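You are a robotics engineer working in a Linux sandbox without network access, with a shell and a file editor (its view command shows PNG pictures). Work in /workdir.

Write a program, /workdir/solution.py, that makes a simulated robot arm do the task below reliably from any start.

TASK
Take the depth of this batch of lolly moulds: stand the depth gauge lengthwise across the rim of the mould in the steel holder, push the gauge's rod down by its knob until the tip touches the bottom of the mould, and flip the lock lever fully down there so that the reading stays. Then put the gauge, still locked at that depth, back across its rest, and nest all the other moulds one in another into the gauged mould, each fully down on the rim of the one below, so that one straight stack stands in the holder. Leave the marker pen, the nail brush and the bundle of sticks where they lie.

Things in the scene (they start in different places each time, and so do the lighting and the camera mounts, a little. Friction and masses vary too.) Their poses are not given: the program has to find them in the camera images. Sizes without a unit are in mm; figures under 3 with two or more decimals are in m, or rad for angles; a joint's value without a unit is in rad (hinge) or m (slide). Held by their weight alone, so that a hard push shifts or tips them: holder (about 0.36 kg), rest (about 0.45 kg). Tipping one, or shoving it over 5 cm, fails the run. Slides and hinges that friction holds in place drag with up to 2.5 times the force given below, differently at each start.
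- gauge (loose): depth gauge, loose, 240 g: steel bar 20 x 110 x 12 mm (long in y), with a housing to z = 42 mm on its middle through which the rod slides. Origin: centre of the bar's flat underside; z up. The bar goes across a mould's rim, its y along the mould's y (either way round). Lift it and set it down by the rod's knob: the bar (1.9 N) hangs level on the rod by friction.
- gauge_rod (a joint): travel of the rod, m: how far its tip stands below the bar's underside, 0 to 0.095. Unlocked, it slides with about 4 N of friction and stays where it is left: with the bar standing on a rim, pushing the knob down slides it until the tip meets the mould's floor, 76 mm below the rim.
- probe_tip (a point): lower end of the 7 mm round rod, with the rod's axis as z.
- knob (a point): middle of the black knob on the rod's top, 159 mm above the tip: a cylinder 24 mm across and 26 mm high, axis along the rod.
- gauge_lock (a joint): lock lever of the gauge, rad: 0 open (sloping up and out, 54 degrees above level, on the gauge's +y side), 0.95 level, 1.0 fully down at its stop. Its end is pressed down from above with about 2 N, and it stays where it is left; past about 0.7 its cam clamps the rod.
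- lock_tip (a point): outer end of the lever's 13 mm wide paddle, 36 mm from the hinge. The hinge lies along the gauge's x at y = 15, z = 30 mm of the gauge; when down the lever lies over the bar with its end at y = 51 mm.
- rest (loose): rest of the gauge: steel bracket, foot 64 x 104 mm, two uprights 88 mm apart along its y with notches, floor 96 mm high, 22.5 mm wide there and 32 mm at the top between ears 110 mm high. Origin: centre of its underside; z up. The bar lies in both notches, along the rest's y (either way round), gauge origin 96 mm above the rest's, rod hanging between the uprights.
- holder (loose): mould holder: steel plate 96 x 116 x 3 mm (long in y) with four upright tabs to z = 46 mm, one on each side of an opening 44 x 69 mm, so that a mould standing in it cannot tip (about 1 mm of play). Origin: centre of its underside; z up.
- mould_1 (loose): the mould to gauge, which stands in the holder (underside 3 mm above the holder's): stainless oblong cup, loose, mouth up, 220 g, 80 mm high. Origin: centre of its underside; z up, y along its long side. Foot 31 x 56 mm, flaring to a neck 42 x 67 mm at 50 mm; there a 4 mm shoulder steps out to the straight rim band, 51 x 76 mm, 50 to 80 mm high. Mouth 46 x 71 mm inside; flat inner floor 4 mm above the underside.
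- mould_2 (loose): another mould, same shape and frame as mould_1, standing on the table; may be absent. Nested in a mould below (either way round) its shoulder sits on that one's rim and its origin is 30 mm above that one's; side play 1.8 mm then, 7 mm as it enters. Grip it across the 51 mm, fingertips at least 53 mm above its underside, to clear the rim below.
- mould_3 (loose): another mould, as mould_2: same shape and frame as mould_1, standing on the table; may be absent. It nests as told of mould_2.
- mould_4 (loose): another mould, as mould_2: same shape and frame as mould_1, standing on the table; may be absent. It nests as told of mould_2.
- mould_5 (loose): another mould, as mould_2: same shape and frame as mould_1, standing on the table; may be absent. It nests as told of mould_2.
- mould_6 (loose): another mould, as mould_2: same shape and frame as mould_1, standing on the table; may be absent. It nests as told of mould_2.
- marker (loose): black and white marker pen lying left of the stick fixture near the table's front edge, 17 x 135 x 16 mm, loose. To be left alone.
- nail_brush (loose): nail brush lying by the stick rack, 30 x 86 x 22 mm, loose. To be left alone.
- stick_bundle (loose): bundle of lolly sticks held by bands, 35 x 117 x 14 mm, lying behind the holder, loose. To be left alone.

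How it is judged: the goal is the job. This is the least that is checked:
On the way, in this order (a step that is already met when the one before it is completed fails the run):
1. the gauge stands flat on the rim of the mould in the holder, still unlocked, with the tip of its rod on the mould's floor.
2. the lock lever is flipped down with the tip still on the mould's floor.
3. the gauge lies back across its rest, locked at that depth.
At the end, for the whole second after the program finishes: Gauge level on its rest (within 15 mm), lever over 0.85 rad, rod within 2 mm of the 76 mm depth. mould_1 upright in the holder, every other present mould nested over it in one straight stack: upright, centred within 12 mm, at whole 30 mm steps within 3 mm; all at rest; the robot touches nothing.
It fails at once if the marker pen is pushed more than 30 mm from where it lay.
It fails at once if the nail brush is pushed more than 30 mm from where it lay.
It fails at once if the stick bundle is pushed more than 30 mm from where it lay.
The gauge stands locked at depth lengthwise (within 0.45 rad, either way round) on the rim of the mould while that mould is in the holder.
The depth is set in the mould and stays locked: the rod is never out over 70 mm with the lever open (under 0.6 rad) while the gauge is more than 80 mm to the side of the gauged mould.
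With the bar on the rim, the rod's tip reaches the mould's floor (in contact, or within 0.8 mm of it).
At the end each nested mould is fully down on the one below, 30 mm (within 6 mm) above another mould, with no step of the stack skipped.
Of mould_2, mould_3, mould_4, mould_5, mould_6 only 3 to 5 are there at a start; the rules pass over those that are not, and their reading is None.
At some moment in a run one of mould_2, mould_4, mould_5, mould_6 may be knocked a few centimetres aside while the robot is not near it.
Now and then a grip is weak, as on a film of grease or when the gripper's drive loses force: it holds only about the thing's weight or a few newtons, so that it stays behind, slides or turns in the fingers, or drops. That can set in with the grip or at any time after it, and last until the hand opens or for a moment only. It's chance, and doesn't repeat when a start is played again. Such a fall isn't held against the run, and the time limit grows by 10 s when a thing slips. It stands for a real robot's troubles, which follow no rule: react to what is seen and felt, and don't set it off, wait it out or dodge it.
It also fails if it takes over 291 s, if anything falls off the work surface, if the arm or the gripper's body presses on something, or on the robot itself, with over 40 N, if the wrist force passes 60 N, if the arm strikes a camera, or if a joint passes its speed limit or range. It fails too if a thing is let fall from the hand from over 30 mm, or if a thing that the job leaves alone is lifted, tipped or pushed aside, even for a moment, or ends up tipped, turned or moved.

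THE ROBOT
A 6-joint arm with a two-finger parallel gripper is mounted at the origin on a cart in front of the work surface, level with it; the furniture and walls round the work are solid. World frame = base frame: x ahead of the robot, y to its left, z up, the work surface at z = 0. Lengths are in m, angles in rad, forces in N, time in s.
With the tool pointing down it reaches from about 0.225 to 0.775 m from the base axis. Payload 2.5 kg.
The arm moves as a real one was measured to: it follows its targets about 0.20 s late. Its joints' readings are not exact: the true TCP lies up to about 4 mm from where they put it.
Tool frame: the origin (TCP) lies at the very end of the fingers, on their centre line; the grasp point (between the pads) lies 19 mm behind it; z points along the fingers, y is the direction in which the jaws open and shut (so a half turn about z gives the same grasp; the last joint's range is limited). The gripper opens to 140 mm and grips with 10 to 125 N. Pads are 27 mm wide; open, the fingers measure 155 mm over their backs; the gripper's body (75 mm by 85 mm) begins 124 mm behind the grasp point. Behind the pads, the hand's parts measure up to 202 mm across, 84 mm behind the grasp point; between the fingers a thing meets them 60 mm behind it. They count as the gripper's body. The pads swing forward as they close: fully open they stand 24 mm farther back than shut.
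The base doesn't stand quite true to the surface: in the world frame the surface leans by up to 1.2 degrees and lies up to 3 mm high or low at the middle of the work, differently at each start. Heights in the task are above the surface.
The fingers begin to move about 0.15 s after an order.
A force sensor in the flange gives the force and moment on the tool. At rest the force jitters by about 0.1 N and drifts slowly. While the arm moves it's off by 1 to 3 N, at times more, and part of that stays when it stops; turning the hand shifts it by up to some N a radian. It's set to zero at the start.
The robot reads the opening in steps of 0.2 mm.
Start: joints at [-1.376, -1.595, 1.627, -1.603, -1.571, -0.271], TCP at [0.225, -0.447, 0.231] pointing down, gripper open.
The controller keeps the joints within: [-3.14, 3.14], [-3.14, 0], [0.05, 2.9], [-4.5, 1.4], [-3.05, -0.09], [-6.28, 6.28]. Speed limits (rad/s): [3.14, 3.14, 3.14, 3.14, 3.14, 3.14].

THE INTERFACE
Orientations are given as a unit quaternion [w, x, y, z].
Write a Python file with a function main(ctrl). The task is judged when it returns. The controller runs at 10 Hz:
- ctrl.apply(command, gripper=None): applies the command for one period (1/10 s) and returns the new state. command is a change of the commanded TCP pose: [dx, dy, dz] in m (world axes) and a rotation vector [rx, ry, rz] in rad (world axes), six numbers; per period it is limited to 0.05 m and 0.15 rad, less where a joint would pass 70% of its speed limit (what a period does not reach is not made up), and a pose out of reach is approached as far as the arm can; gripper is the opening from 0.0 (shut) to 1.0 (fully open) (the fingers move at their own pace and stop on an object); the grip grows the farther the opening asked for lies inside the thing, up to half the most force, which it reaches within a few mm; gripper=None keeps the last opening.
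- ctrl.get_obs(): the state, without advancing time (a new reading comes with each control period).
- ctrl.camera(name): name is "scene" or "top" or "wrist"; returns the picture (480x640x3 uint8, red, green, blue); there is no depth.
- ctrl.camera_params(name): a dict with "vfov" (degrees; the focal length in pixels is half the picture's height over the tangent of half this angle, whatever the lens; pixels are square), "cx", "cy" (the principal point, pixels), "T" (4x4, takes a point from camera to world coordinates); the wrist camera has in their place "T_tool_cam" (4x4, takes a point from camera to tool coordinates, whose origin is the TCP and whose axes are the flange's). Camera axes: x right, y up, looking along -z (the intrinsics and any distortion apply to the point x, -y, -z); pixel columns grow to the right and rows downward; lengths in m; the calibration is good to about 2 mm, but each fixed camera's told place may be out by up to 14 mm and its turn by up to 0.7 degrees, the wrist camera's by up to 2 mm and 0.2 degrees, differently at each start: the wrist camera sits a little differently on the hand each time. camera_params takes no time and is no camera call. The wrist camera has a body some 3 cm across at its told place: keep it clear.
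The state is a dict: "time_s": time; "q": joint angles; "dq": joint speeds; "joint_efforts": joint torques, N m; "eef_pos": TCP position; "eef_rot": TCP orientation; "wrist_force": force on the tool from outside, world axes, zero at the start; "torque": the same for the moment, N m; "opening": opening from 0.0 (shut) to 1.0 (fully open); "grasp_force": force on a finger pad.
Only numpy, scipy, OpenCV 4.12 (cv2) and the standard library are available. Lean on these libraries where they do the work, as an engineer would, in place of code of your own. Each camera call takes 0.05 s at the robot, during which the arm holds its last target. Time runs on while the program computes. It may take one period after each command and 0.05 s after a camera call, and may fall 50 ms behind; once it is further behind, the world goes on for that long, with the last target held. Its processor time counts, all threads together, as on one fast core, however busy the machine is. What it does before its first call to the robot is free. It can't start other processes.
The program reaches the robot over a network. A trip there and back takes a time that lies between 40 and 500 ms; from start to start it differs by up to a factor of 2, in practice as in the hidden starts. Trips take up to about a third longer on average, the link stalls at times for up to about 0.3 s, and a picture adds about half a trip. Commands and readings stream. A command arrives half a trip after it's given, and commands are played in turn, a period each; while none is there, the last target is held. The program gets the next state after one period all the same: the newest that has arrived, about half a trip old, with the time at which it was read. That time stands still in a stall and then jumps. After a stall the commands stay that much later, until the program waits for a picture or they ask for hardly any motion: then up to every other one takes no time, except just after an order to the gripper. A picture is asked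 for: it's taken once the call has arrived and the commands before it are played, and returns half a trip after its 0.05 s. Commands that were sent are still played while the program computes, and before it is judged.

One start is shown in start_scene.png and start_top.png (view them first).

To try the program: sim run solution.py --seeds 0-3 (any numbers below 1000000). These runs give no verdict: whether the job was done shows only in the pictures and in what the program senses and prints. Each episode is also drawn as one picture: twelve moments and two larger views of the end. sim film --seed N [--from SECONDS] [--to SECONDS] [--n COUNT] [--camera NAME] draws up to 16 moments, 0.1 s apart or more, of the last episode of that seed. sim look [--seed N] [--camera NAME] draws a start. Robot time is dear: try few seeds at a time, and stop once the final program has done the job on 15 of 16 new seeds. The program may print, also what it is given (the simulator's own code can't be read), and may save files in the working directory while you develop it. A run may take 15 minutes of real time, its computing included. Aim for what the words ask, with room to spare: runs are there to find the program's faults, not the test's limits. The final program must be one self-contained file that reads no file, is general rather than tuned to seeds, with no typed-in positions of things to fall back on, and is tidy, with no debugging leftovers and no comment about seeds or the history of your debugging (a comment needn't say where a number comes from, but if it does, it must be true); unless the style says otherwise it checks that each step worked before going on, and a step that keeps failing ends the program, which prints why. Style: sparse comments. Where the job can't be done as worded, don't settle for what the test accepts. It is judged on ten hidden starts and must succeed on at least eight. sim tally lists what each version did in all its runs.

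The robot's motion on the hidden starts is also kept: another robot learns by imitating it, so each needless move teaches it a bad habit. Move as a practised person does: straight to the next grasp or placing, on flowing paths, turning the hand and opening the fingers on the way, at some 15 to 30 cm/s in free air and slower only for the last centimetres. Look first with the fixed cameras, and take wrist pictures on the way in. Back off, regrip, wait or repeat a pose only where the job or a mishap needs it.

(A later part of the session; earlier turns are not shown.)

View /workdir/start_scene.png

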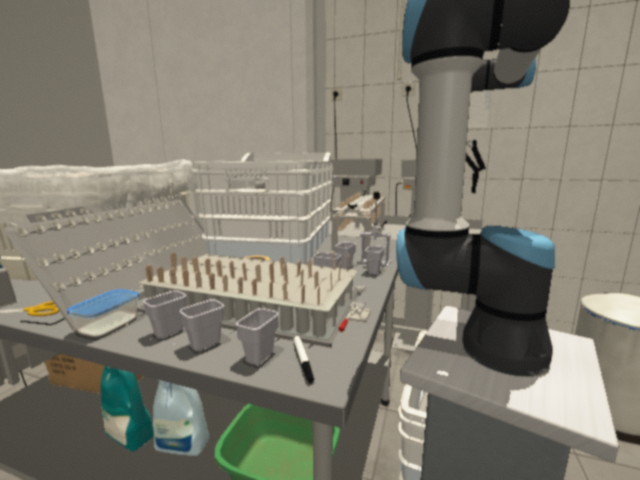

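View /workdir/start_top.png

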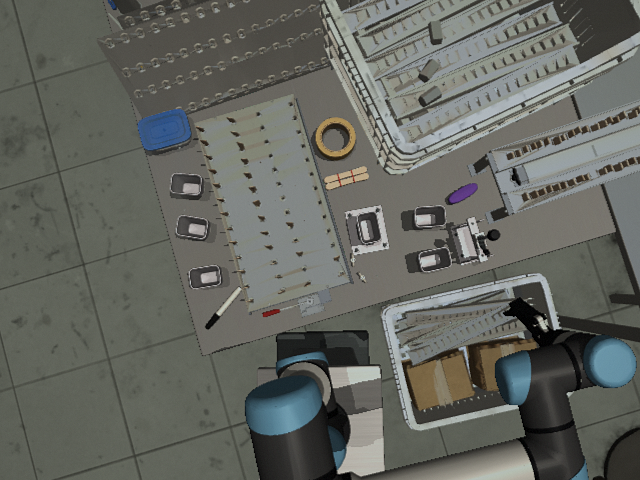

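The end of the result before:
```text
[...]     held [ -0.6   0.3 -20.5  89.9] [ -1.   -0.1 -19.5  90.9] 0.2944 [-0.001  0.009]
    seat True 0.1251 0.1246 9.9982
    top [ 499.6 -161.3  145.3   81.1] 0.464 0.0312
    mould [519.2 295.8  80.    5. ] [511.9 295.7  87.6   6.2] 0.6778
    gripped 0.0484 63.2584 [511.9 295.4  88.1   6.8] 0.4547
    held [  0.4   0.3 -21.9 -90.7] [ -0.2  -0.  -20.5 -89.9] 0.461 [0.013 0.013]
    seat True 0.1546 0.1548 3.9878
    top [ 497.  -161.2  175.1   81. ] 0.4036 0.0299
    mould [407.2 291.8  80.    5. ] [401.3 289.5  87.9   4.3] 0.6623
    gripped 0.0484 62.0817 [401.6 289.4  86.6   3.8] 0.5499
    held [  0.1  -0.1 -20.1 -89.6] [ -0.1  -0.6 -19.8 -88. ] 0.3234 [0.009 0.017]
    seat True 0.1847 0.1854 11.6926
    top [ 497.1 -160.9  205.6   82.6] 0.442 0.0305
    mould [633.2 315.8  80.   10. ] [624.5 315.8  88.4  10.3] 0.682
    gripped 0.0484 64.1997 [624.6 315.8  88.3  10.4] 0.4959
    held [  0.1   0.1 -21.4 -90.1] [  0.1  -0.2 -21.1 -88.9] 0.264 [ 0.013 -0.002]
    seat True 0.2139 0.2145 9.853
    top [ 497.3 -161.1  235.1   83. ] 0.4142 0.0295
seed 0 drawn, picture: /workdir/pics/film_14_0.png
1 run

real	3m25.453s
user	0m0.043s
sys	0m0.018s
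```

View /workdir/pics/film_14_0.png

```bash
cd /workdir; cat > show.py <<'E'
import sys,pickle,glob,cv2,numpy as np
from scipy.spatial.transform import Rotation
np.set_printoptions(precision=1,suppress=True,linewidth=200)
p,pics,log=pickle.load(open(glob.glob(f'data/r_{sys.argv[1]}*')[0],'rb'))
if sys.argv[2]=='log':
    P=log[0][2]['eef_pos'].copy()
    for c,g,o in log:
        P=P+c[:3]
        if float(sys.argv[3])<=o['time_s']<=float(sys.argv[4]): print(f"{o['time_s']:.2f}",(P*1e3),o['eef_pos']*1e3,o['wrist_force'],None if g is None else round(g*140),round(o['opening']*140,1),round(o['grasp_force']))
else:
    ids=range(int(sys.argv[3]),min(int(sys.argv[4]),len(pics)));r=[]
    for i in ids:
        n,im,o,_=pics[i];im=im[:,:,::-1]
        im=cv2.resize(im[130:370,160:400],(480,480),interpolation=cv2.INTER_CUBIC) if sys.argv[2]=='crop' else im.copy()
        cv2.putText(im,f"{i} t={o['time_s']:.1f}",(5,20),0,.6,(0,255,255),2);r.append(im)
    k=4 if sys.argv[2]=='crop' else 3
    while len(r)%k: r.append(r[0]*0)
    cv2.imwrite('m.png',np.vstack([np.hstack(r[i:i+k]) for i in range(0,len(r),k)]))
E
python3 show.py 0.3880 crop 2 18; python3 show.py 0.3880 log 4 31
```

View /workdir/m.png

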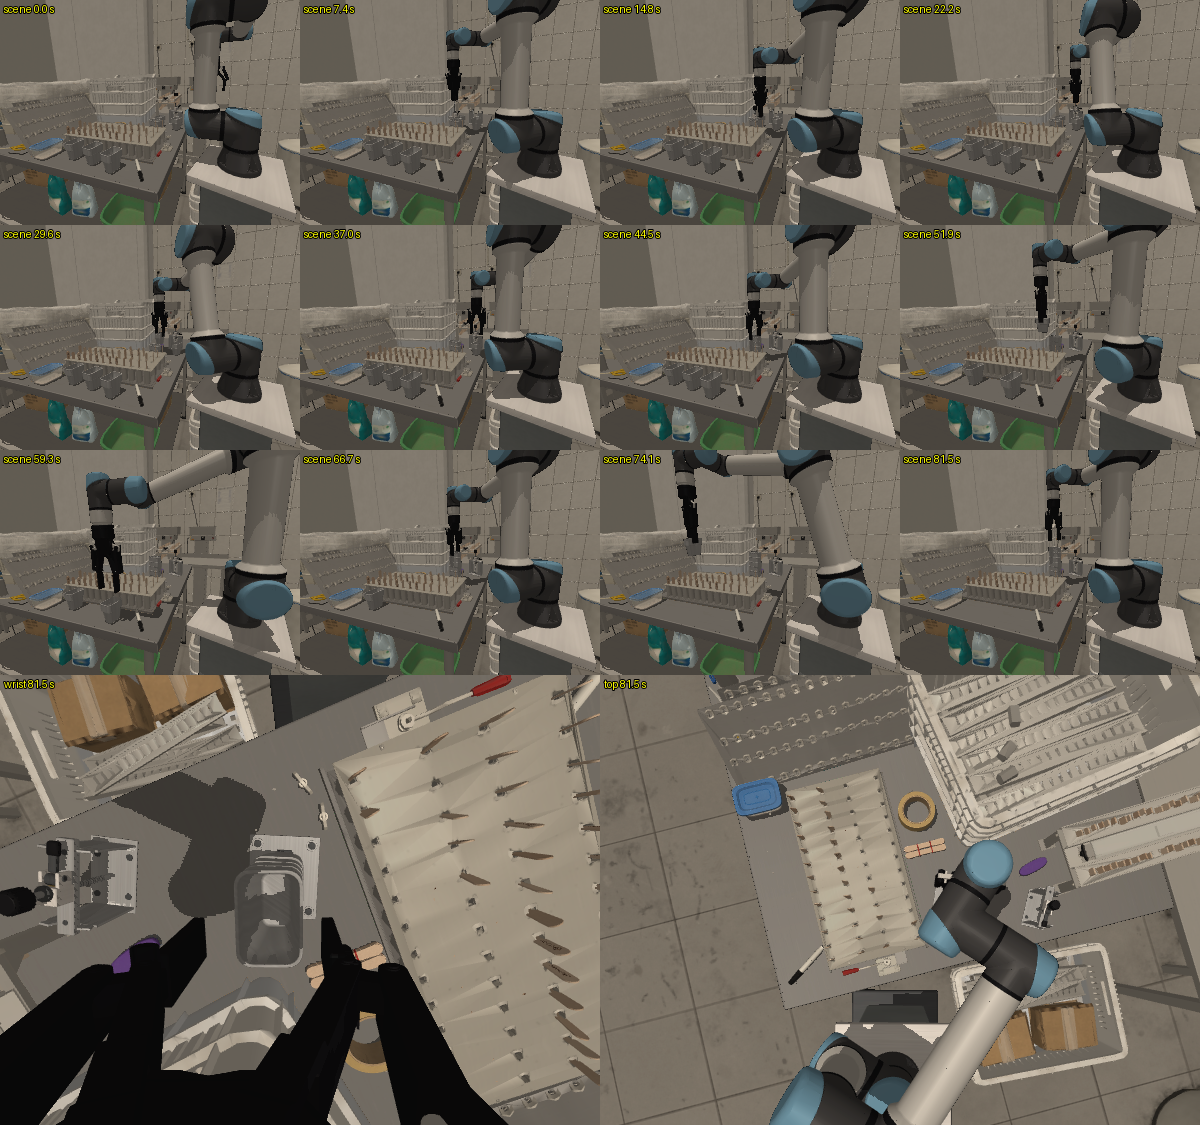

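```text
4.06 [ 465.6 -396.5  230.8] [ 466.  -396.5  266.1] [  3.9 -15.9   1.2] 55 54.9 0
4.16 [ 465.6 -396.5  222.2] [ 465.9 -396.6  252.5] [  3.9 -16.9  -0.3] 55 54.9 0
4.26 [ 465.6 -396.5  219.3] [ 465.8 -396.6  239.9] [  4.3 -16.4  -0.1] 55 54.9 0
4.36 [ 465.6 -396.5  219.3] [ 465.7 -396.5  229.9] [  3.7 -15.9  -1. ] 55 54.9 0
4.46 [ 465.6 -396.5  219.3] [ 465.6 -396.5  223.7] [  4.2 -15.8  -0.5] 55 54.9 0
4.56 [ 465.6 -396.5  219.3] [ 465.6 -396.5  221. ] [  4.1 -15.5  -0.2] 14 54.9 0
4.66 [ 465.6 -396.5  219.3] [ 465.6 -396.5  219.9] [  3.8 -16.    0.1] 14 54.9 0
4.75 [ 465.6 -396.5  219.3] [ 465.6 -396.5  219.5] [  3.8 -16.1   0.3] 14 43.0 0
4.86 [ 465.6 -396.5  219.3] [ 465.6 -396.5  219.5] [  3.2 -15.    1.2] 14 20.1 61
4.96 [ 465.6 -396.5  219.3] [ 465.6 -396.5  219.5] [  3.4 -15.3   2.1] 14 20.1 61
5.22 [ 465.6 -396.5  222.1] [ 465.7 -396.4  219.5] [  3.4 -15.4   2.4] 14 20.1 61
5.32 [ 465.6 -396.5  230.3] [ 465.6 -396.4  219.6] [  3.7 -16.2  -3. ] 14 20.1 61
5.42 [ 465.6 -396.5  243.7] [ 465.5 -396.3  221.9] [  3.7 -15.9  -3.4] 14 20.1 61
5.52 [ 465.8 -394.6  258.2] [ 465.5 -396.3  227.1] [  3.5 -16.3  -3.2] 14 20.1 61
5.62 [ 467.3 -384.7  268.8] [ 465.6 -396.1  237.6] [  3.6 -15.8  -3.4] 14 20.1 61
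5.72 [ 469.4 -370.2  271.2] [ 466.  -394.3  249.8] [  4.3 -17.1  -2.1] 14 20.1 61
5.82 [ 472.  -352.2  271.2] [ 466.9 -388.6  259.7] [  3.9 -16.9  -1.8] 14 20.1 61
5.92 [ 475.5 -328.7  271.2] [ 468.7 -376.4  266.6] [  4.3 -16.6  -1.5] 14 20.1 61
6.03 [ 479.4 -302.2  271.2] [ 471.1 -360.7  269.4] [  3.8 -16.4  -1.9] 14 20.1 61
6.12 [ 483.3 -275.7  271.2] [ 474.2 -340.4  270.5] [  3.8 -16.4  -2.4] 14 20.1 61
6.22 [ 487.1 -249.1  271.2] [ 477.9 -316.6  270.9] [  3.3 -16.9  -2.5] 14 20.1 61
6.32 [ 491.  -222.8  271.2] [ 481.4 -293.2  271.1] [  3.4 -16.6  -2.1] 14 20.1 61
6.42 [ 494.3 -200.4  271.2] [ 485.4 -267.1  271.1] [  3.2 -15.5  -3.2] 14 20.1 61
6.52 [ 496.8 -183.4  271.2] [ 489.2 -241.2  271.2] [  3.5 -16.   -3.2] 14 20.1 61
6.62 [ 498.8 -169.5  266.8] [ 492.8 -215.6  271.1] [  4.  -15.1  -2.4] 14 20.1 61
6.71 [ 499.9 -162.   254.4] [ 495.1 -199.   270.8] [  5.1 -14.9  -1.8] 14 20.1 61
6.83 [ 500.  -161.2  243.3] [ 497.7 -180.3  267.2] [  5.2 -14.9  -1.6] 14 20.1 61
6.92 [ 500.  -161.2  233.7] [ 499.1 -169.8  259.5] [  4.1 -14.2  -1.8] 14 20.1 61
7.03 [ 500.  -161.2  224.1] [ 499.7 -164.6  250.1] [  4.7 -15.2  -2.6] 14 20.1 61
7.12 [ 500.  -161.2  217.5] [ 500.  -162.5  240.2] [  4.2 -15.   -1.8] 14 20.1 61
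7.22 [ 500.  -161.2  212.7] [ 500.  -161.7  230.8] [  4.6 -15.   -2.7] 14 20.1 61
7.32 [ 500.  -161.2  208.1] [ 500.  -161.4  223.5] [  4.7 -15.2  -2.7] 14 20.1 61
7.42 [ 500.  -161.2  203.5] [ 500.  -161.2  216.7] [  4.2 -15.1  -2.8] 14 20.1 61
7.52 [ 500.  -161.2  198.8] [ 500.  -161.2  211.9] [  4.7 -15.   -2.4] 14 20.1 61
7.62 [ 500.  -161.2  194.2] [ 500.1 -161.3  206.9] [  3.7 -14.4   4.5] 14 20.1 62
7.72 [ 500.  -161.2  189.6] [ 500.2 -161.3  202.8] [  3.8 -14.2   4.7] 14 20.1 62
7.83 [ 500.  -161.2  185. ] [ 500.2 -161.3  197.8] [  3.6 -14.4   4.8] 14 20.1 62
7.92 [ 500.  -161.2  180.3] [ 500.2 -161.3  193.5] [  3.5 -13.7   5.1] 14 20.1 62
8.03 [ 500.  -161.2  175.7] [ 500.2 -161.3  188.5] [  3.6 -14.5   4.7] 14 20.1 62
8.11 [ 500.  -161.2  171.1] [ 500.2 -161.3  184.7] [  3.7 -14.4   5. ] 14 20.1 62
8.22 [ 500.  -161.2  167.2] [ 500.2 -161.3  179.7] [  3.1 -14.3   5.2] 14 20.1 62
8.32 [ 500.  -161.2  166.3] [ 500.2 -161.2  174.7] [  3.4 -15.2   5.2] 14 20.1 62
8.43 [ 500.  -161.2  165.7] [ 500.2 -161.2  170.8] [  3.5 -14.6   4.7] 14 20.1 62
8.53 [ 500.  -161.2  165.1] [ 500.2 -161.2  168.3] [  3.4 -14.4   4.6] 14 20.1 62
8.62 [ 500.  -161.2  164.5] [ 500.2 -161.3  167. ] [  3.6 -14.8   4.5] 14 20.1 62
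8.72 [ 500.  -161.2  163.9] [ 500.2 -161.3  166.1] [  3.7 -14.4   4.8] 14 20.1 62
8.82 [ 500.  -161.2  163.3] [ 500.2 -161.3  165.4] [  3.5 -14.4   4.6] 14 20.1 62
8.92 [ 500.  -161.2  162.7] [ 500.2 -161.3  164.8] [  3.4 -14.5   4.9] 14 20.1 62
9.03 [ 500.  -161.2  162.2] [ 500.2 -161.2  164.1] [  3.4 -14.6   5. ] 14 20.1 62
9.12 [ 500.  -161.2  161.6] [ 500.2 -161.3  163.5] [  3.4 -14.4   5.1] 14 20.1 62
9.22 [ 500.  -161.2  161. ] [ 500.2 -161.2  162.9] [  3.3 -14.8   4.7] 14 20.1 62
9.32 [ 500.  -161.2  160.4] [ 500.2 -161.2  162.3] [  3.5 -14.4   5. ] 14 20.1 62
9.42 [ 500.  -161.2  159.8] [ 500.2 -161.2  161.8] [  3.5 -14.5   4.8] 14 20.1 62
9.53 [ 500.  -161.2  159.2] [ 500.2 -161.2  161.1] [  3.7 -14.5   4.6] 14 20.1 62
9.62 [ 500.  -161.2  158.6] [ 500.2 -161.2  160.6] [  3.6 -14.6   4.8] 14 20.1 62
9.72 [ 500.  -161.2  158. ] [ 500.2 -161.3  160.1] [  3.3 -14.6   4.6] 14 20.1 62
9.82 [ 500.  -161.2  157.4] [ 500.2 -161.2  159.6] [  3.7 -14.7   4.7] 14 20.1 62
9.92 [ 500.  -161.2  156.8] [ 500.2 -161.3  159. ] [  3.5 -14.5   5. ] 14 20.1 62
10.01 [ 500.  -161.2  156.2] [ 500.2 -161.3  158.5] [  3.3 -14.7   4.9] 14 20.1 62
10.12 [ 500.  -161.2  155.6] [ 500.3 -161.3  158. ] [  2.7 -13.7  11. ] 14 20.1 62
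10.22 [ 500.  -161.2  155. ] [ 500.5 -161.4  157.9] [  1.8 -13.5  16.3] 14 20.1 63
10.32 [ 500.  -161.2  157.9] [ 500.7 -161.5  157.7] [  1.  -12.8  22.6] 14 20.1 63
10.43 [ 500.  -161.2  157.9] [ 500.9 -161.6  157.6] [  1.1 -12.8  26.6] 14 20.1 64
10.52 [ 500.  -161.2  157.9] [ 500.7 -161.6  157.8] [  2.1 -13.5  16.6] 14 20.1 63
10.62 [ 500.  -161.2  157.9] [ 500.5 -161.4  158. ] [  4.1 -14.8   7.7] 14 20.1 62
10.72 [ 500.  -161.2  157.9] [ 500.3 -161.3  158.1] [  4.2 -15.2   4.5] 45 20.1 62
10.81 [ 500.  -161.2  157.9] [ 500.3 -161.3  158.2] [  4.3 -15.2   3.9] 45 20.1 62
10.92 [ 500.  -161.2  157.9] [ 500.2 -161.3  158.2] [  4.8 -14.8  -0.8] 45 21.1 42
11.03 [ 500.  -161.2  157.9] [ 500.1 -161.2  157.9] [  4.4 -15.1   0.1] 45 44.2 0
11.34 [ 497.6 -160.9  157.8] [ 500.  -161.2  157.9] [  4.6 -15.1  -0.2] 45 45.0 0
11.44 [ 490.4 -159.8  157.6] [ 499.6 -161.2  157.9] [  4.8 -15.5  -0.3] 45 45.0 0
11.54 [ 481.5 -158.5  157.2] [ 497.7 -160.9  157.8] [  5.1 -15.4  -0.5] 45 45.0 0
11.63 [ 472.6 -157.1  156.8] [ 493.4 -160.3  157.6] [  4.8 -15.7   0.6] 45 45.0 0
11.74 [ 465.5 -156.   156.5] [ 485.8 -159.1  157.4] [  5.1 -16.1  -0.1] 45 45.0 0
11.83 [ 463.1 -155.7  156.4] [ 478.5 -158.   157.1] [  4.5 -15.5  -0.4] 45 45.0 0
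11.94 [ 463.1 -155.7  156.4] [ 470.8 -156.9  156.8] [  4.8 -15.1  -0.2] 0 45.0 0
12.03 [ 463.1 -155.7  156.4] [ 466.9 -156.3  156.7] [  4.3 -15.7  -0.5] 0 45.0 0
12.14 [ 463.1 -155.7  156.4] [ 464.4 -155.9  156.6] [  4.7 -15.3  -0.4] 0 31.0 0
12.24 [ 463.1 -155.7  156.4] [ 463.6 -155.7  156.5] [  4.7 -15.1  -0.3] 0 6.0 0
12.34 [ 463.1 -155.7  156.4] [ 463.3 -155.7  156.5] [  4.7 -15.2  -0.2] 0 0.0 0
12.44 [ 463.1 -155.7  154.3] [ 463.2 -155.6  156.4] [  4.5 -14.8  -0.1] 0 0.0 0
12.54 [ 463.1 -155.7  151.4] [ 463.1 -155.7  156.2] [  4.7 -15.2   0. ] 0 0.0 0
12.64 [ 463.1 -155.7  148.5] [ 463.1 -155.7  155. ] [  4.6 -15.1   0.3] 0 0.0 0
12.74 [ 462.8 -155.6  145.6] [ 463.1 -155.7  152.9] [  4.6 -15.3   0.4] 0 0.0 0
12.82 [ 461.9 -155.5  142.9] [ 463.1 -155.7  150.8] [  4.8 -15.2   0. ] 0 0.0 0
12.93 [ 460.3 -155.2  140.6] [ 462.9 -155.6  147.8] [  4.5 -15.4   0.1] 0 0.0 0
13.04 [ 458.3 -154.9  138.4] [ 462.3 -155.7  145.1] [  1.1 -14.9   7.5] 0 -0.0 4
13.13 [ 456.6 -154.7  136.2] [ 461.1 -155.5  142.8] [  1.2 -14.8   5.9] 0 -0.0 3
13.24 [ 455.  -154.4  133.7] [ 459.4 -155.2  140.2] [  1.5 -15.1   4.4] 0 -0.0 2
13.33 [ 453.6 -154.2  131.2] [ 457.8 -155.   138.1] [  1.4 -15.    4. ] 0 -0.0 2
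13.43 [ 452.4 -154.1  128.6] [ 456.2 -154.7  135.7] [  1.3 -14.6   4. ] 0 -0.0 2
13.54 [ 451.5 -153.9  125.9] [ 454.6 -154.5  133. ] [  2.2 -14.7   2.7] 0 -0.0 1
13.64 [ 450.7 -153.8  123.1] [ 453.5 -154.3  130.5] [  4.8 -15.9   1.4] 0 -0.0 1
13.74 [ 450.  -153.7  120.6] [ 452.4 -154.1  127.8] [  5.3 -15.5   1.6] 0 -0.0 1
13.84 [ 449.9 -153.7  119.9] [ 451.5 -154.   125.1] [  4.7 -15.6   2. ] 0 -0.0 1
13.93 [ 449.9 -153.7  119.3] [ 450.8 -153.9  122.9] [  4.5 -15.3   1.7] 0 -0.0 1
14.04 [ 449.9 -153.7  118.7] [ 450.4 -153.8  121.1] [  4.9 -15.    1.6] 0 -0.0 1
14.13 [ 449.9 -153.7  118.2] [ 450.2 -153.8  120.3] [  5.1 -15.2   2.4] 0 -0.0 1
14.23 [ 449.8 -153.7  117.6] [ 450.2 -153.8  119.6] [  4.9 -15.5   2.9] 0 -0.0 1
14.34 [ 449.8 -153.7  117. ] [ 450.2 -153.8  118.8] [  4.8 -15.4   3.2] 0 -0.0 2
14.44 [ 449.8 -153.7  116.4] [ 450.3 -153.9  118.5] [  4.2 -15.1   9.1] 0 -0.0 5
14.53 [ 449.7 -153.7  115.8] [ 450.5 -154.1  118.3] [  3.4 -14.8  14. ] 0 0.0 7
14.64 [ 449.7 -153.7  118.3] [ 450.6 -154.2  118. ] [  1.8 -14.4  20.1] 0 0.0 10
14.72 [ 449.7 -153.7  118.3] [ 450.7 -154.3  117.9] [  1.4 -14.   20.7] 0 0.0 10
14.83 [ 449.7 -153.7  118.3] [ 450.5 -154.1  118.3] [  3.4 -14.9  10.8] 0 0.0 5
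14.94 [ 449.7 -153.7  118.3] [ 450.3 -154.   118.6] [  4.5 -15.5   6.2] 0 -0.0 3
15.03 [ 449.7 -153.7  120.7] [ 450.2 -153.9  118.7] [  4.8 -15.5   4.9] 0 -0.0 2
15.14 [ 449.7 -153.6  127.8] [ 450.  -153.8  118.8] [  4.9 -15.4   1.7] 0 -0.0 1
15.24 [ 449.7 -153.6  136.8] [ 449.7 -153.6  120.3] [  4.8 -15.1  -0.8] 0 -0.0 0
15.34 [ 449.6 -153.6  145.7] [ 449.7 -153.6  124.8] [  4.2 -15.3  -1.2] 0 -0.0 0
15.44 [ 449.6 -153.6  152.8] [ 449.7 -153.7  131.7] [  4.5 -15.3  -0.4] 0 -0.0 0
15.54 [ 449.6 -153.6  155.2] [ 449.8 -153.7  139.7] [  4.4 -15.6  -0.4] 0 -0.0 0
15.64 [ 449.6 -153.6  155.2] [ 449.8 -153.7  147. ] [  5.2 -15.4  -0.2] 45 -0.0 0
15.74 [ 449.6 -153.6  155.2] [ 449.8 -153.7  151.8] [  5.  -15.2   0.2] 45 -0.0 0
15.84 [ 449.6 -153.6  155.2] [ 449.7 -153.7  153.9] [  4.4 -15.1  -0.5] 45 14.1 0
15.93 [ 449.6 -153.6  155.2] [ 449.7 -153.6  154.7] [  4.6 -14.9  -0.3] 45 37.0 0
16.04 [ 449.6 -153.6  155.2] [ 449.6 -153.6  155.1] [  4.4 -15.3  -0.4] 45 45.0 0
16.31 [ 452.4 -154.1  155.2] [ 449.6 -153.6  155.2] [  4.3 -15.3  -0.4] 45 45.0 0
16.39 [ 460.5 -155.3  155.2] [ 449.9 -153.6  155.2] [  4.1 -15.2  -0.3] 45 45.0 0
16.50 [ 470.  -156.7  155.2] [ 452.2 -154.   155.2] [  4.1 -14.9  -0.4] 45 45.0 0
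16.60 [ 479.6 -158.2  155.2] [ 456.6 -154.7  155.3] [  3.9 -15.3  -0. ] 45 45.0 0
16.70 [ 489.1 -159.6  155.2] [ 462.3 -155.5  155.3] [  3.6 -14.8  -0.3] 45 45.0 0
16.80 [ 497.2 -160.8  155.2] [ 470.1 -156.8  155.4] [  4.4 -15.1  -0.1] 45 45.0 0
16.91 [ 500.  -161.2  155.2] [ 479.7 -158.2  155.4] [  4.7 -15.5  -0.3] 45 45.0 0
17.01 [ 500.  -161.2  155.2] [ 488.3 -159.6  155.4] [  4.9 -15.8   0.1] 45 45.0 0
17.11 [ 500.  -161.2  155.2] [ 494.6 -160.5  155.3] [  4.7 -15.1   0.5] 45 45.0 0
17.21 [ 500.  -161.2  155.2] [ 497.9 -161.   155.3] [  4.7 -15.2  -0.5] 45 45.0 0
17.31 [ 500.  -161.2  155.2] [ 499.2 -161.1  155.2] [  4.1 -15.3  -0.4] 14 45.0 0
17.40 [ 500.  -161.2  155.2] [ 499.7 -161.2  155.2] [  4.1 -15.5  -0.1] 14 45.0 0
17.51 [ 500.  -161.2  155.2] [ 499.9 -161.2  155.2] [  4.3 -15.8  -0.4] 14 39.0 0
17.61 [ 500.  -161.2  155.2] [ 500.2 -161.3  155.5] [  3.1 -14.2   3. ] 14 20.3 61
17.71 [ 500.  -161.2  155.2] [ 500.1 -161.3  155.5] [  3.1 -15.3   3. ] 14 20.3 61
18.01 [ 500.  -161.2  158.1] [ 500.1 -161.2  155.5] [  3.2 -15.2   3.3] 14 20.3 61
18.11 [ 500.  -161.2  166.5] [ 500.  -161.2  155.6] [  4.1 -15.4  -3.1] 14 20.3 61
18.20 [ 500.  -161.2  180.2] [ 499.8 -161.1  157.3] [  4.  -15.6  -3.9] 14 20.3 61
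18.30 [ 500.  -161.2  194.7] [ 499.8 -161.1  162.9] [  5.2 -15.5  -3.4] 14 20.3 61
18.38 [ 500.  -161.2  209.3] [ 499.9 -161.1  170. ] [  4.7 -14.8  -2.7] 14 20.3 61
18.51 [ 500.  -161.2  223.8] [ 500.1 -161.2  186.3] [  4.3 -15.1  -3.1] 14 20.3 61
18.61 [ 500.  -161.2  238.4] [ 500.2 -161.3  198.9] [  4.1 -14.8  -3.1] 14 20.3 61
18.69 [ 499.9 -161.8  253.2] [ 500.1 -161.3  209.2] [  4.3 -15.3  -3.2] 14 20.3 61
18.81 [ 499.  -168.7  266.2] [ 500.2 -161.3  225. ] [  5.  -14.4  -2.7] 14 20.3 61
18.90 [ 497.1 -182.7  271.1] [ 500.2 -161.7  238.1] [  4.8 -14.7  -3. ] 14 20.3 61
19.01 [ 494.9 -199.3  271.2] [ 499.8 -165.2  252.9] [  4.3 -14.7  -2.6] 14 20.3 61
19.11 [ 491.9 -221.4  271.2] [ 498.8 -173.4  262.8] [  4.3 -14.6  -1.7] 14 20.3 61
19.21 [ 488.4 -248.   271.2] [ 497.1 -186.3  267.8] [  4.4 -14.2  -1.9] 14 20.3 61
19.30 [ 484.7 -274.9  271.2] [ 495.  -202.1  269.8] [  3.6 -14.2  -2.3] 14 20.3 61
19.41 [ 481.1 -301.9  271.2] [ 492.  -225.7  270.7] [  4.4 -14.6  -3.1] 14 20.3 61
19.50 [ 477.5 -328.8  271.2] [ 489.1 -248.4  271. ] [  4.4 -14.7  -2.6] 14 20.3 61
19.61 [ 474.3 -352.9  271.2] [ 485.4 -276.7  271.2] [  4.6 -14.4  -3.3] 14 20.3 61
19.71 [ 471.8 -371.5  271.2] [ 481.8 -303.3  271.2] [  4.  -15.7  -2.6] 14 20.3 61
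19.81 [ 469.8 -386.1  268.5] [ 478.3 -328.8  271.2] [  4.1 -16.3  -3. ] 14 20.3 61
19.91 [ 468.5 -395.6  257.3] [ 475.2 -351.1  271. ] [  3.7 -16.7  -2.3] 14 20.3 61
20.01 [ 468.3 -397.2  244.9] [ 472.6 -369.6  269.5] [  3.7 -16.2  -2.3] 14 20.3 61
20.10 [ 468.3 -397.2  235.2] [ 470.7 -382.5  264.6] [  3.9 -17.5  -1.9] 14 20.3 61
20.21 [ 468.3 -397.2  225.5] [ 469.3 -391.5  254.6] [  3.3 -16.5  -2.2] 14 20.3 61
20.31 [ 468.3 -397.2  215.8] [ 468.7 -395.   244.4] [  3.8 -15.7  -2.6] 14 20.3 61
20.40 [ 468.3 -397.2  206.1] [ 468.5 -396.3  235.3] [  3.8 -15.8  -2.2] 14 20.3 61
20.51 [ 468.3 -397.2  197.9] [ 468.4 -396.9  224.7] [  3.7 -15.8  -2.6] 14 20.3 61
20.61 [ 468.3 -397.2  195. ] [ 468.4 -397.1  215. ] [  4.3 -15.6  -2.8] 14 20.3 61
20.70 [ 468.3 -397.2  195. ] [ 468.3 -397.1  206.8] [  4.2 -15.7  -3.3] 14 20.3 61
20.81 [ 468.3 -397.2  195. ] [ 468.3 -397.   199.8] [  3.3 -16.   -2.9] 14 20.3 61
20.91 [ 468.3 -397.2  195. ] [ 468.3 -397.   196.7] [  3.7 -15.9  -3. ] 14 20.3 61
21.21 [ 468.3 -397.2  192.7] [ 468.3 -397.1  194.9] [  3.6 -15.8  -2.4] 14 20.3 61
21.31 [ 468.3 -397.2  188.9] [ 468.3 -397.1  194.6] [  3.5 -15.6  -2.5] 14 20.3 61
21.41 [ 468.3 -397.2  185.2] [ 468.3 -397.1  193. ] [  3.8 -15.   -1.8] 14 20.3 61
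21.51 [ 468.3 -397.2  181.5] [ 468.3 -397.1  190.5] [  3.7 -15.3  -2.6] 14 20.3 61
21.60 [ 468.3 -397.2  177.7] [ 468.3 -397.1  187.7] [  4.2 -15.8  -2.3] 14 20.3 61
21.70 [ 468.3 -397.2  174. ] [ 468.3 -397.1  184.3] [  3.6 -16.   -2.4] 14 20.3 61
21.81 [ 468.3 -397.2  171. ] [ 468.3 -397.1  180.3] [  4.  -15.7  -2.4] 14 20.3 61
21.91 [ 468.3 -397.2  170.3] [ 468.3 -397.1  176.7] [  3.9 -16.   -1.9] 14 20.3 61
22.01 [ 468.3 -397.2  169.7] [ 468.3 -397.1  173.5] [  3.8 -15.6  -2.5] 14 20.3 61
22.10 [ 468.3 -397.2  169.1] [ 468.3 -397.   171.6] [  3.7 -15.9  -2.2] 14 20.3 61
22.15 [ 468.3 -397.2  168.5] [ 468.3 -397.   170.9] [  3.7 -15.7  -2.7] 14 20.3 61
22.15 [ 468.3 -397.2  167.9] [ 468.3 -397.   170.9] [  3.7 -15.7  -2.7] 14 20.3 61
22.40 [ 468.3 -397.2  167.3] [ 468.3 -397.   168.8] [  3.8 -15.4  -2.4] 14 20.3 61
22.51 [ 468.3 -397.2  166.7] [ 468.3 -397.   168.4] [  4.  -15.3  -2.2] 14 20.3 61
22.61 [ 468.3 -397.2  166.1] [ 468.3 -397.   168. ] [  3.6 -15.7  -2.3] 14 20.3 61
22.71 [ 468.3 -397.2  165.5] [ 468.3 -397.1  167.4] [  4.3 -15.7  -2.4] 14 20.3 61
22.80 [ 468.3 -397.2  165. ] [ 468.3 -397.   166.9] [  4.  -15.5  -2.6] 14 20.3 61
22.89 [ 468.3 -397.2  164.4] [ 468.3 -397.1  166.4] [  4.1 -15.    1. ] 14 20.3 61
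23.01 [ 468.3 -397.2  163.8] [ 468.4 -397.2  166.2] [  2.5 -13.9   5.9] 14 20.3 62
23.11 [ 468.3 -397.2  166.3] [ 468.4 -397.2  165.8] [  2.5 -14.1   6.2] 14 20.3 62
23.21 [ 468.3 -397.2  166.3] [ 468.4 -397.2  165.2] [  2.5 -14.    5.6] 14 20.3 62
23.30 [ 468.3 -397.2  166.3] [ 468.4 -397.2  164.9] [  2.7 -14.2   5. ] 14 20.3 62
23.40 [ 468.3 -397.2  166.3] [ 468.3 -397.1  165.2] [  3.8 -15.7  -2.4] 14 20.3 61
23.50 [ 468.3 -397.2  166.3] [ 468.3 -397.   165.6] [  3.9 -15.6  -2.5] 50 20.3 61
23.61 [ 468.3 -397.2  166.3] [ 468.3 -397.1  165.8] [  3.8 -15.8  -2.5] 50 20.3 61
23.69 [ 468.3 -397.2  166.3] [ 468.3 -397.1  166. ] [  3.4 -16.1   0.1] 50 30.2 0
23.81 [ 468.3 -397.2  166.3] [ 468.4 -397.2  166.3] [  3.7 -15.8  -0. ] 50 49.9 0
24.06 [ 468.3 -397.2  169.2] [ 468.3 -397.2  166.3] [  3.8 -16.   -0.2] 74 49.9 0
24.06 [ 468.3 -397.2  177.9] [ 468.3 -397.2  166.3] [  3.8 -16.   -0.2] 74 49.9 0
24.37 [ 468.5 -396.8  192.4] [ 468.4 -397.2  166.3] [  3.7 -15.7  -0.1] 74 49.9 0
24.47 [ 471.  -392.7  208.6] [ 468.3 -397.1  166.6] [  3.6 -16.   -0.3] 74 49.9 0
24.50 [ 474.5 -386.9  211.3] [ 468.3 -397.1  167. ] [  3.6 -16.   -0.7] 74 50.9 0
24.65 [ 478.7 -379.9  211.3] [ 468.3 -397.   173.7] [  3.3 -15.7  -0.9] 74 74.0 0
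24.77 [ 483.6 -371.6  211.3] [ 468.8 -396.5  186. ] [  3.3 -16.4  -1.1] 74 74.0 0
24.86 [ 488.6 -363.3  211.3] [ 470.3 -394.5  197.6] [  4.5 -15.7   0.3] 74 74.0 0
24.96 [ 493.6 -355.   211.3] [ 473.  -390.1  205.6] [  4.2 -15.2   0.1] 74 74.0 0
25.07 [ 498.6 -346.7  211.3] [ 476.8 -383.4  209.3] [  5.5 -14.6  -0.2] 74 74.0 0
25.17 [ 503.6 -338.3  211.3] [ 481.1 -376.2  210.5] [  5.6 -14.3  -0.1] 74 74.0 0
25.27 [ 508.5 -330.   211.3] [ 485.8 -368.2  211. ] [  6.3 -14.   -0.3] 74 74.0 0
25.37 [ 513.5 -321.7  211.3] [ 490.7 -360.   211.1] [  6.4 -12.2   0.5] 74 74.0 0
25.47 [ 518.5 -313.4  211.3] [ 495.7 -351.7  211.2] [  7.3 -10.7  -0.2] 74 74.0 0
25.57 [ 523.5 -305.   211.3] [ 500.6 -343.5  211.2] [  7.7 -10.2  -0.9] 74 74.0 0
25.67 [ 528.3 -297.   211.3] [ 505.7 -335.1  211.3] [ 6.5 -8.6  0.1] 74 74.0 0
25.76 [ 532.2 -290.4  211.2] [ 510.2 -327.5  211.3] [ 7.  -7.2  0.7] 74 74.0 0
25.78 [ 535.7 -284.7  204.2] [ 511.5 -325.5  211.3] [ 7.  -6.8 -0.2] 74 74.0 0
25.78 [ 537.1 -282.3  185.4] [ 511.5 -325.5  211.3] [ 7.  -6.8 -0.2] 74 74.0 0
26.07 [ 537.2 -282.2  166.2] [ 525.3 -302.2  211.2] [ 5.7 -4.8  0.6] 74 74.0 0
26.17 [ 537.2 -282.2  151.6] [ 529.7 -295.1  210.4] [ 5.4 -3.5 -0.1] 74 74.0 0
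26.26 [ 537.2 -282.2  142.9] [ 533.2 -289.6  205.9] [ 5.  -2.8  1.1] 74 74.0 0
26.36 [ 537.2 -282.2  140. ] [ 535.7 -285.6  194.1] [ 4.7 -3.   0.7] 74 74.0 0
26.47 [ 537.2 -282.2  140. ] [ 536.9 -283.6  176.8] [ 5.  -2.2  0.2] 74 74.0 0
26.57 [ 537.2 -282.2  140. ] [ 537.2 -282.8  161.9] [ 4.5 -2.6 -0.5] 74 74.0 0
26.66 [ 537.2 -282.2  140. ] [ 537.1 -282.5  151.4] [ 4.3 -1.2 -0.1] 74 74.0 0
26.76 [ 537.2 -282.2  140. ] [ 537.1 -282.2  144.7] [ 4.3 -2.6 -0.8] 74 74.0 0
26.92 [ 537.  -282.1  137.1] [ 537.2 -282.2  141. ] [ 4.3 -2.1 -0.2] 74 74.0 0
27.18 [ 536.7 -281.8  128.5] [ 537.2 -282.2  140.1] [ 4.4 -2.1 -0. ] 74 74.0 0
27.28 [ 536.2 -281.3  114.2] [ 537.2 -282.2  139.8] [ 4.5 -2.   0. ] 74 74.0 0
27.38 [ 535.6 -280.7   95.3] [ 537.2 -282.2  137.8] [ 4.3 -2.1  0.4] 74 74.0 0
27.48 [ 535.4 -280.5   80.3] [ 537.1 -282.1  131.9] [ 4.1 -1.9  1.2] 74 74.0 0
27.57 [ 535.4 -280.5   70.1] [ 536.8 -281.8  122.3] [ 4.  -1.6  1. ] 74 74.0 0
27.68 [ 535.4 -280.5   61.7] [ 536.3 -281.3  106.3] [ 3.8 -2.2 -0.8] 74 74.0 0
27.78 [ 535.4 -280.5   58.8] [ 535.9 -281.    91.4] [ 3.8 -1.2  0.2] 74 74.0 0
27.88 [ 535.4 -280.5   58.8] [ 535.7 -280.7   79.7] [ 3.8 -2.3 -0.1] 74 74.0 0
27.98 [ 535.4 -280.5   58.8] [ 535.5 -280.6   69.1] [ 3.9 -2.1 -0.6] 74 74.0 0
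28.08 [ 535.4 -280.5   58.8] [ 535.4 -280.5   63.1] [ 4.6 -1.9 -0.3] 74 74.0 0
28.18 [ 535.4 -280.5   58.8] [ 535.4 -280.5   60.4] [ 4.  -1.9 -0.4] 41 74.0 0
28.28 [ 535.4 -280.5   58.8] [ 535.4 -280.5   59.4] [ 3.7 -1.7  0.1] 41 74.0 0
28.38 [ 535.4 -280.5   58.8] [ 535.4 -280.5   59.1] [ 4.1 -1.9 -0. ] 41 59.9 0
28.42 [ 535.4 -280.5   58.8] [ 535.4 -280.5   59. ] [ 4.  -1.6  0.5] 41 51.7 0
28.42 [ 535.4 -280.5   58.8] [ 535.4 -280.5   59. ] [ 4.  -1.6  0.5] 41 51.7 0
28.98 [ 535.4 -280.5   61.8] [ 535.6 -280.8   59.4] [ 2.9 -1.5  5.9] 41 48.4 63
29.10 [ 535.4 -280.5   70.6] [ 535.5 -280.7   59.5] [ 4.2 -2.1 -2. ] 41 48.4 63
29.20 [ 535.4 -280.5   85.2] [ 535.2 -280.4   61.3] [ 4.  -2.3 -2.9] 41 48.4 62
29.29 [ 535.4 -280.5  105.7] [ 535.2 -280.3   66.8] [ 3.7 -2.2 -3.3] 41 48.4 62
29.40 [ 535.4 -280.5  130.4] [ 535.3 -280.4   78.9] [ 3.6 -2.  -3.1] 41 48.4 62
29.49 [ 535.3 -280.3  151. ] [ 535.5 -280.5   94.2] [ 3.6 -1.2 -3.2] 41 48.4 62
29.60 [ 534.3 -276.7  169. ] [ 535.7 -280.8  116.6] [ 3.6 -1.5 -3.3] 41 48.4 62
29.70 [ 532.4 -270.5  173.2] [ 535.7 -280.3  137.4] [ 4.6 -2.3 -3.3] 41 48.4 62
29.80 [ 530.3 -263.2  173.2] [ 535.1 -278.   155.3] [ 4.3 -2.1 -1.3] 41 48.4 62
29.90 [ 527.7 -254.5  173.2] [ 533.6 -273.7  165.8] [ 5.2 -2.6 -2.4] 41 48.4 62
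30.00 [ 525.  -245.5  173.2] [ 531.7 -267.7  170.3] [ 5.3 -3.3 -2.8] 41 48.4 62
30.10 [ 522.3 -236.6  173.2] [ 529.5 -260.3  172. ] [ 5.3 -4.5 -1.5] 41 48.4 62
30.15 [ 519.7 -227.6  173.2] [ 528.3 -256.2  172.5] [ 5.4 -4.7 -2. ] 41 48.4 62
30.15 [ 517.  -218.7  173.2] [ 528.3 -256.2  172.5] [ 5.4 -4.7 -2. ] 41 48.4 62
30.40 [ 514.4 -209.7  173.2] [ 522.  -235.   173.1] [ 7.3 -6.2 -2.2] 41 48.4 62
30.50 [ 511.7 -200.8  173.2] [ 520.3 -229.4  173.1] [ 7.4 -7.7 -2.5] 41 48.4 62
30.60 [ 509.1 -191.8  173.2] [ 518.2 -222.6  173.1] [ 7.6 -8.9 -2.2] 41 48.4 62
30.70 [ 506.4 -182.9  173.2] [ 515.9 -214.5  173.1] [ 7.1 -9.2 -2.2] 41 48.4 62
30.80 [ 504.  -174.7  173.2] [ 513.3 -205.9  173. ] [  6.9 -10.3  -2.4] 41 48.4 62
30.90 [ 502.1 -168.4  173.2] [ 510.7 -197.1  173.1] [  7.  -11.7  -2.3] 41 48.4 62
30.99 [ 500.8 -163.9  173.1] [ 508.3 -189.   173.1] [  6.5 -12.3  -1.7] 41 48.4 62
```

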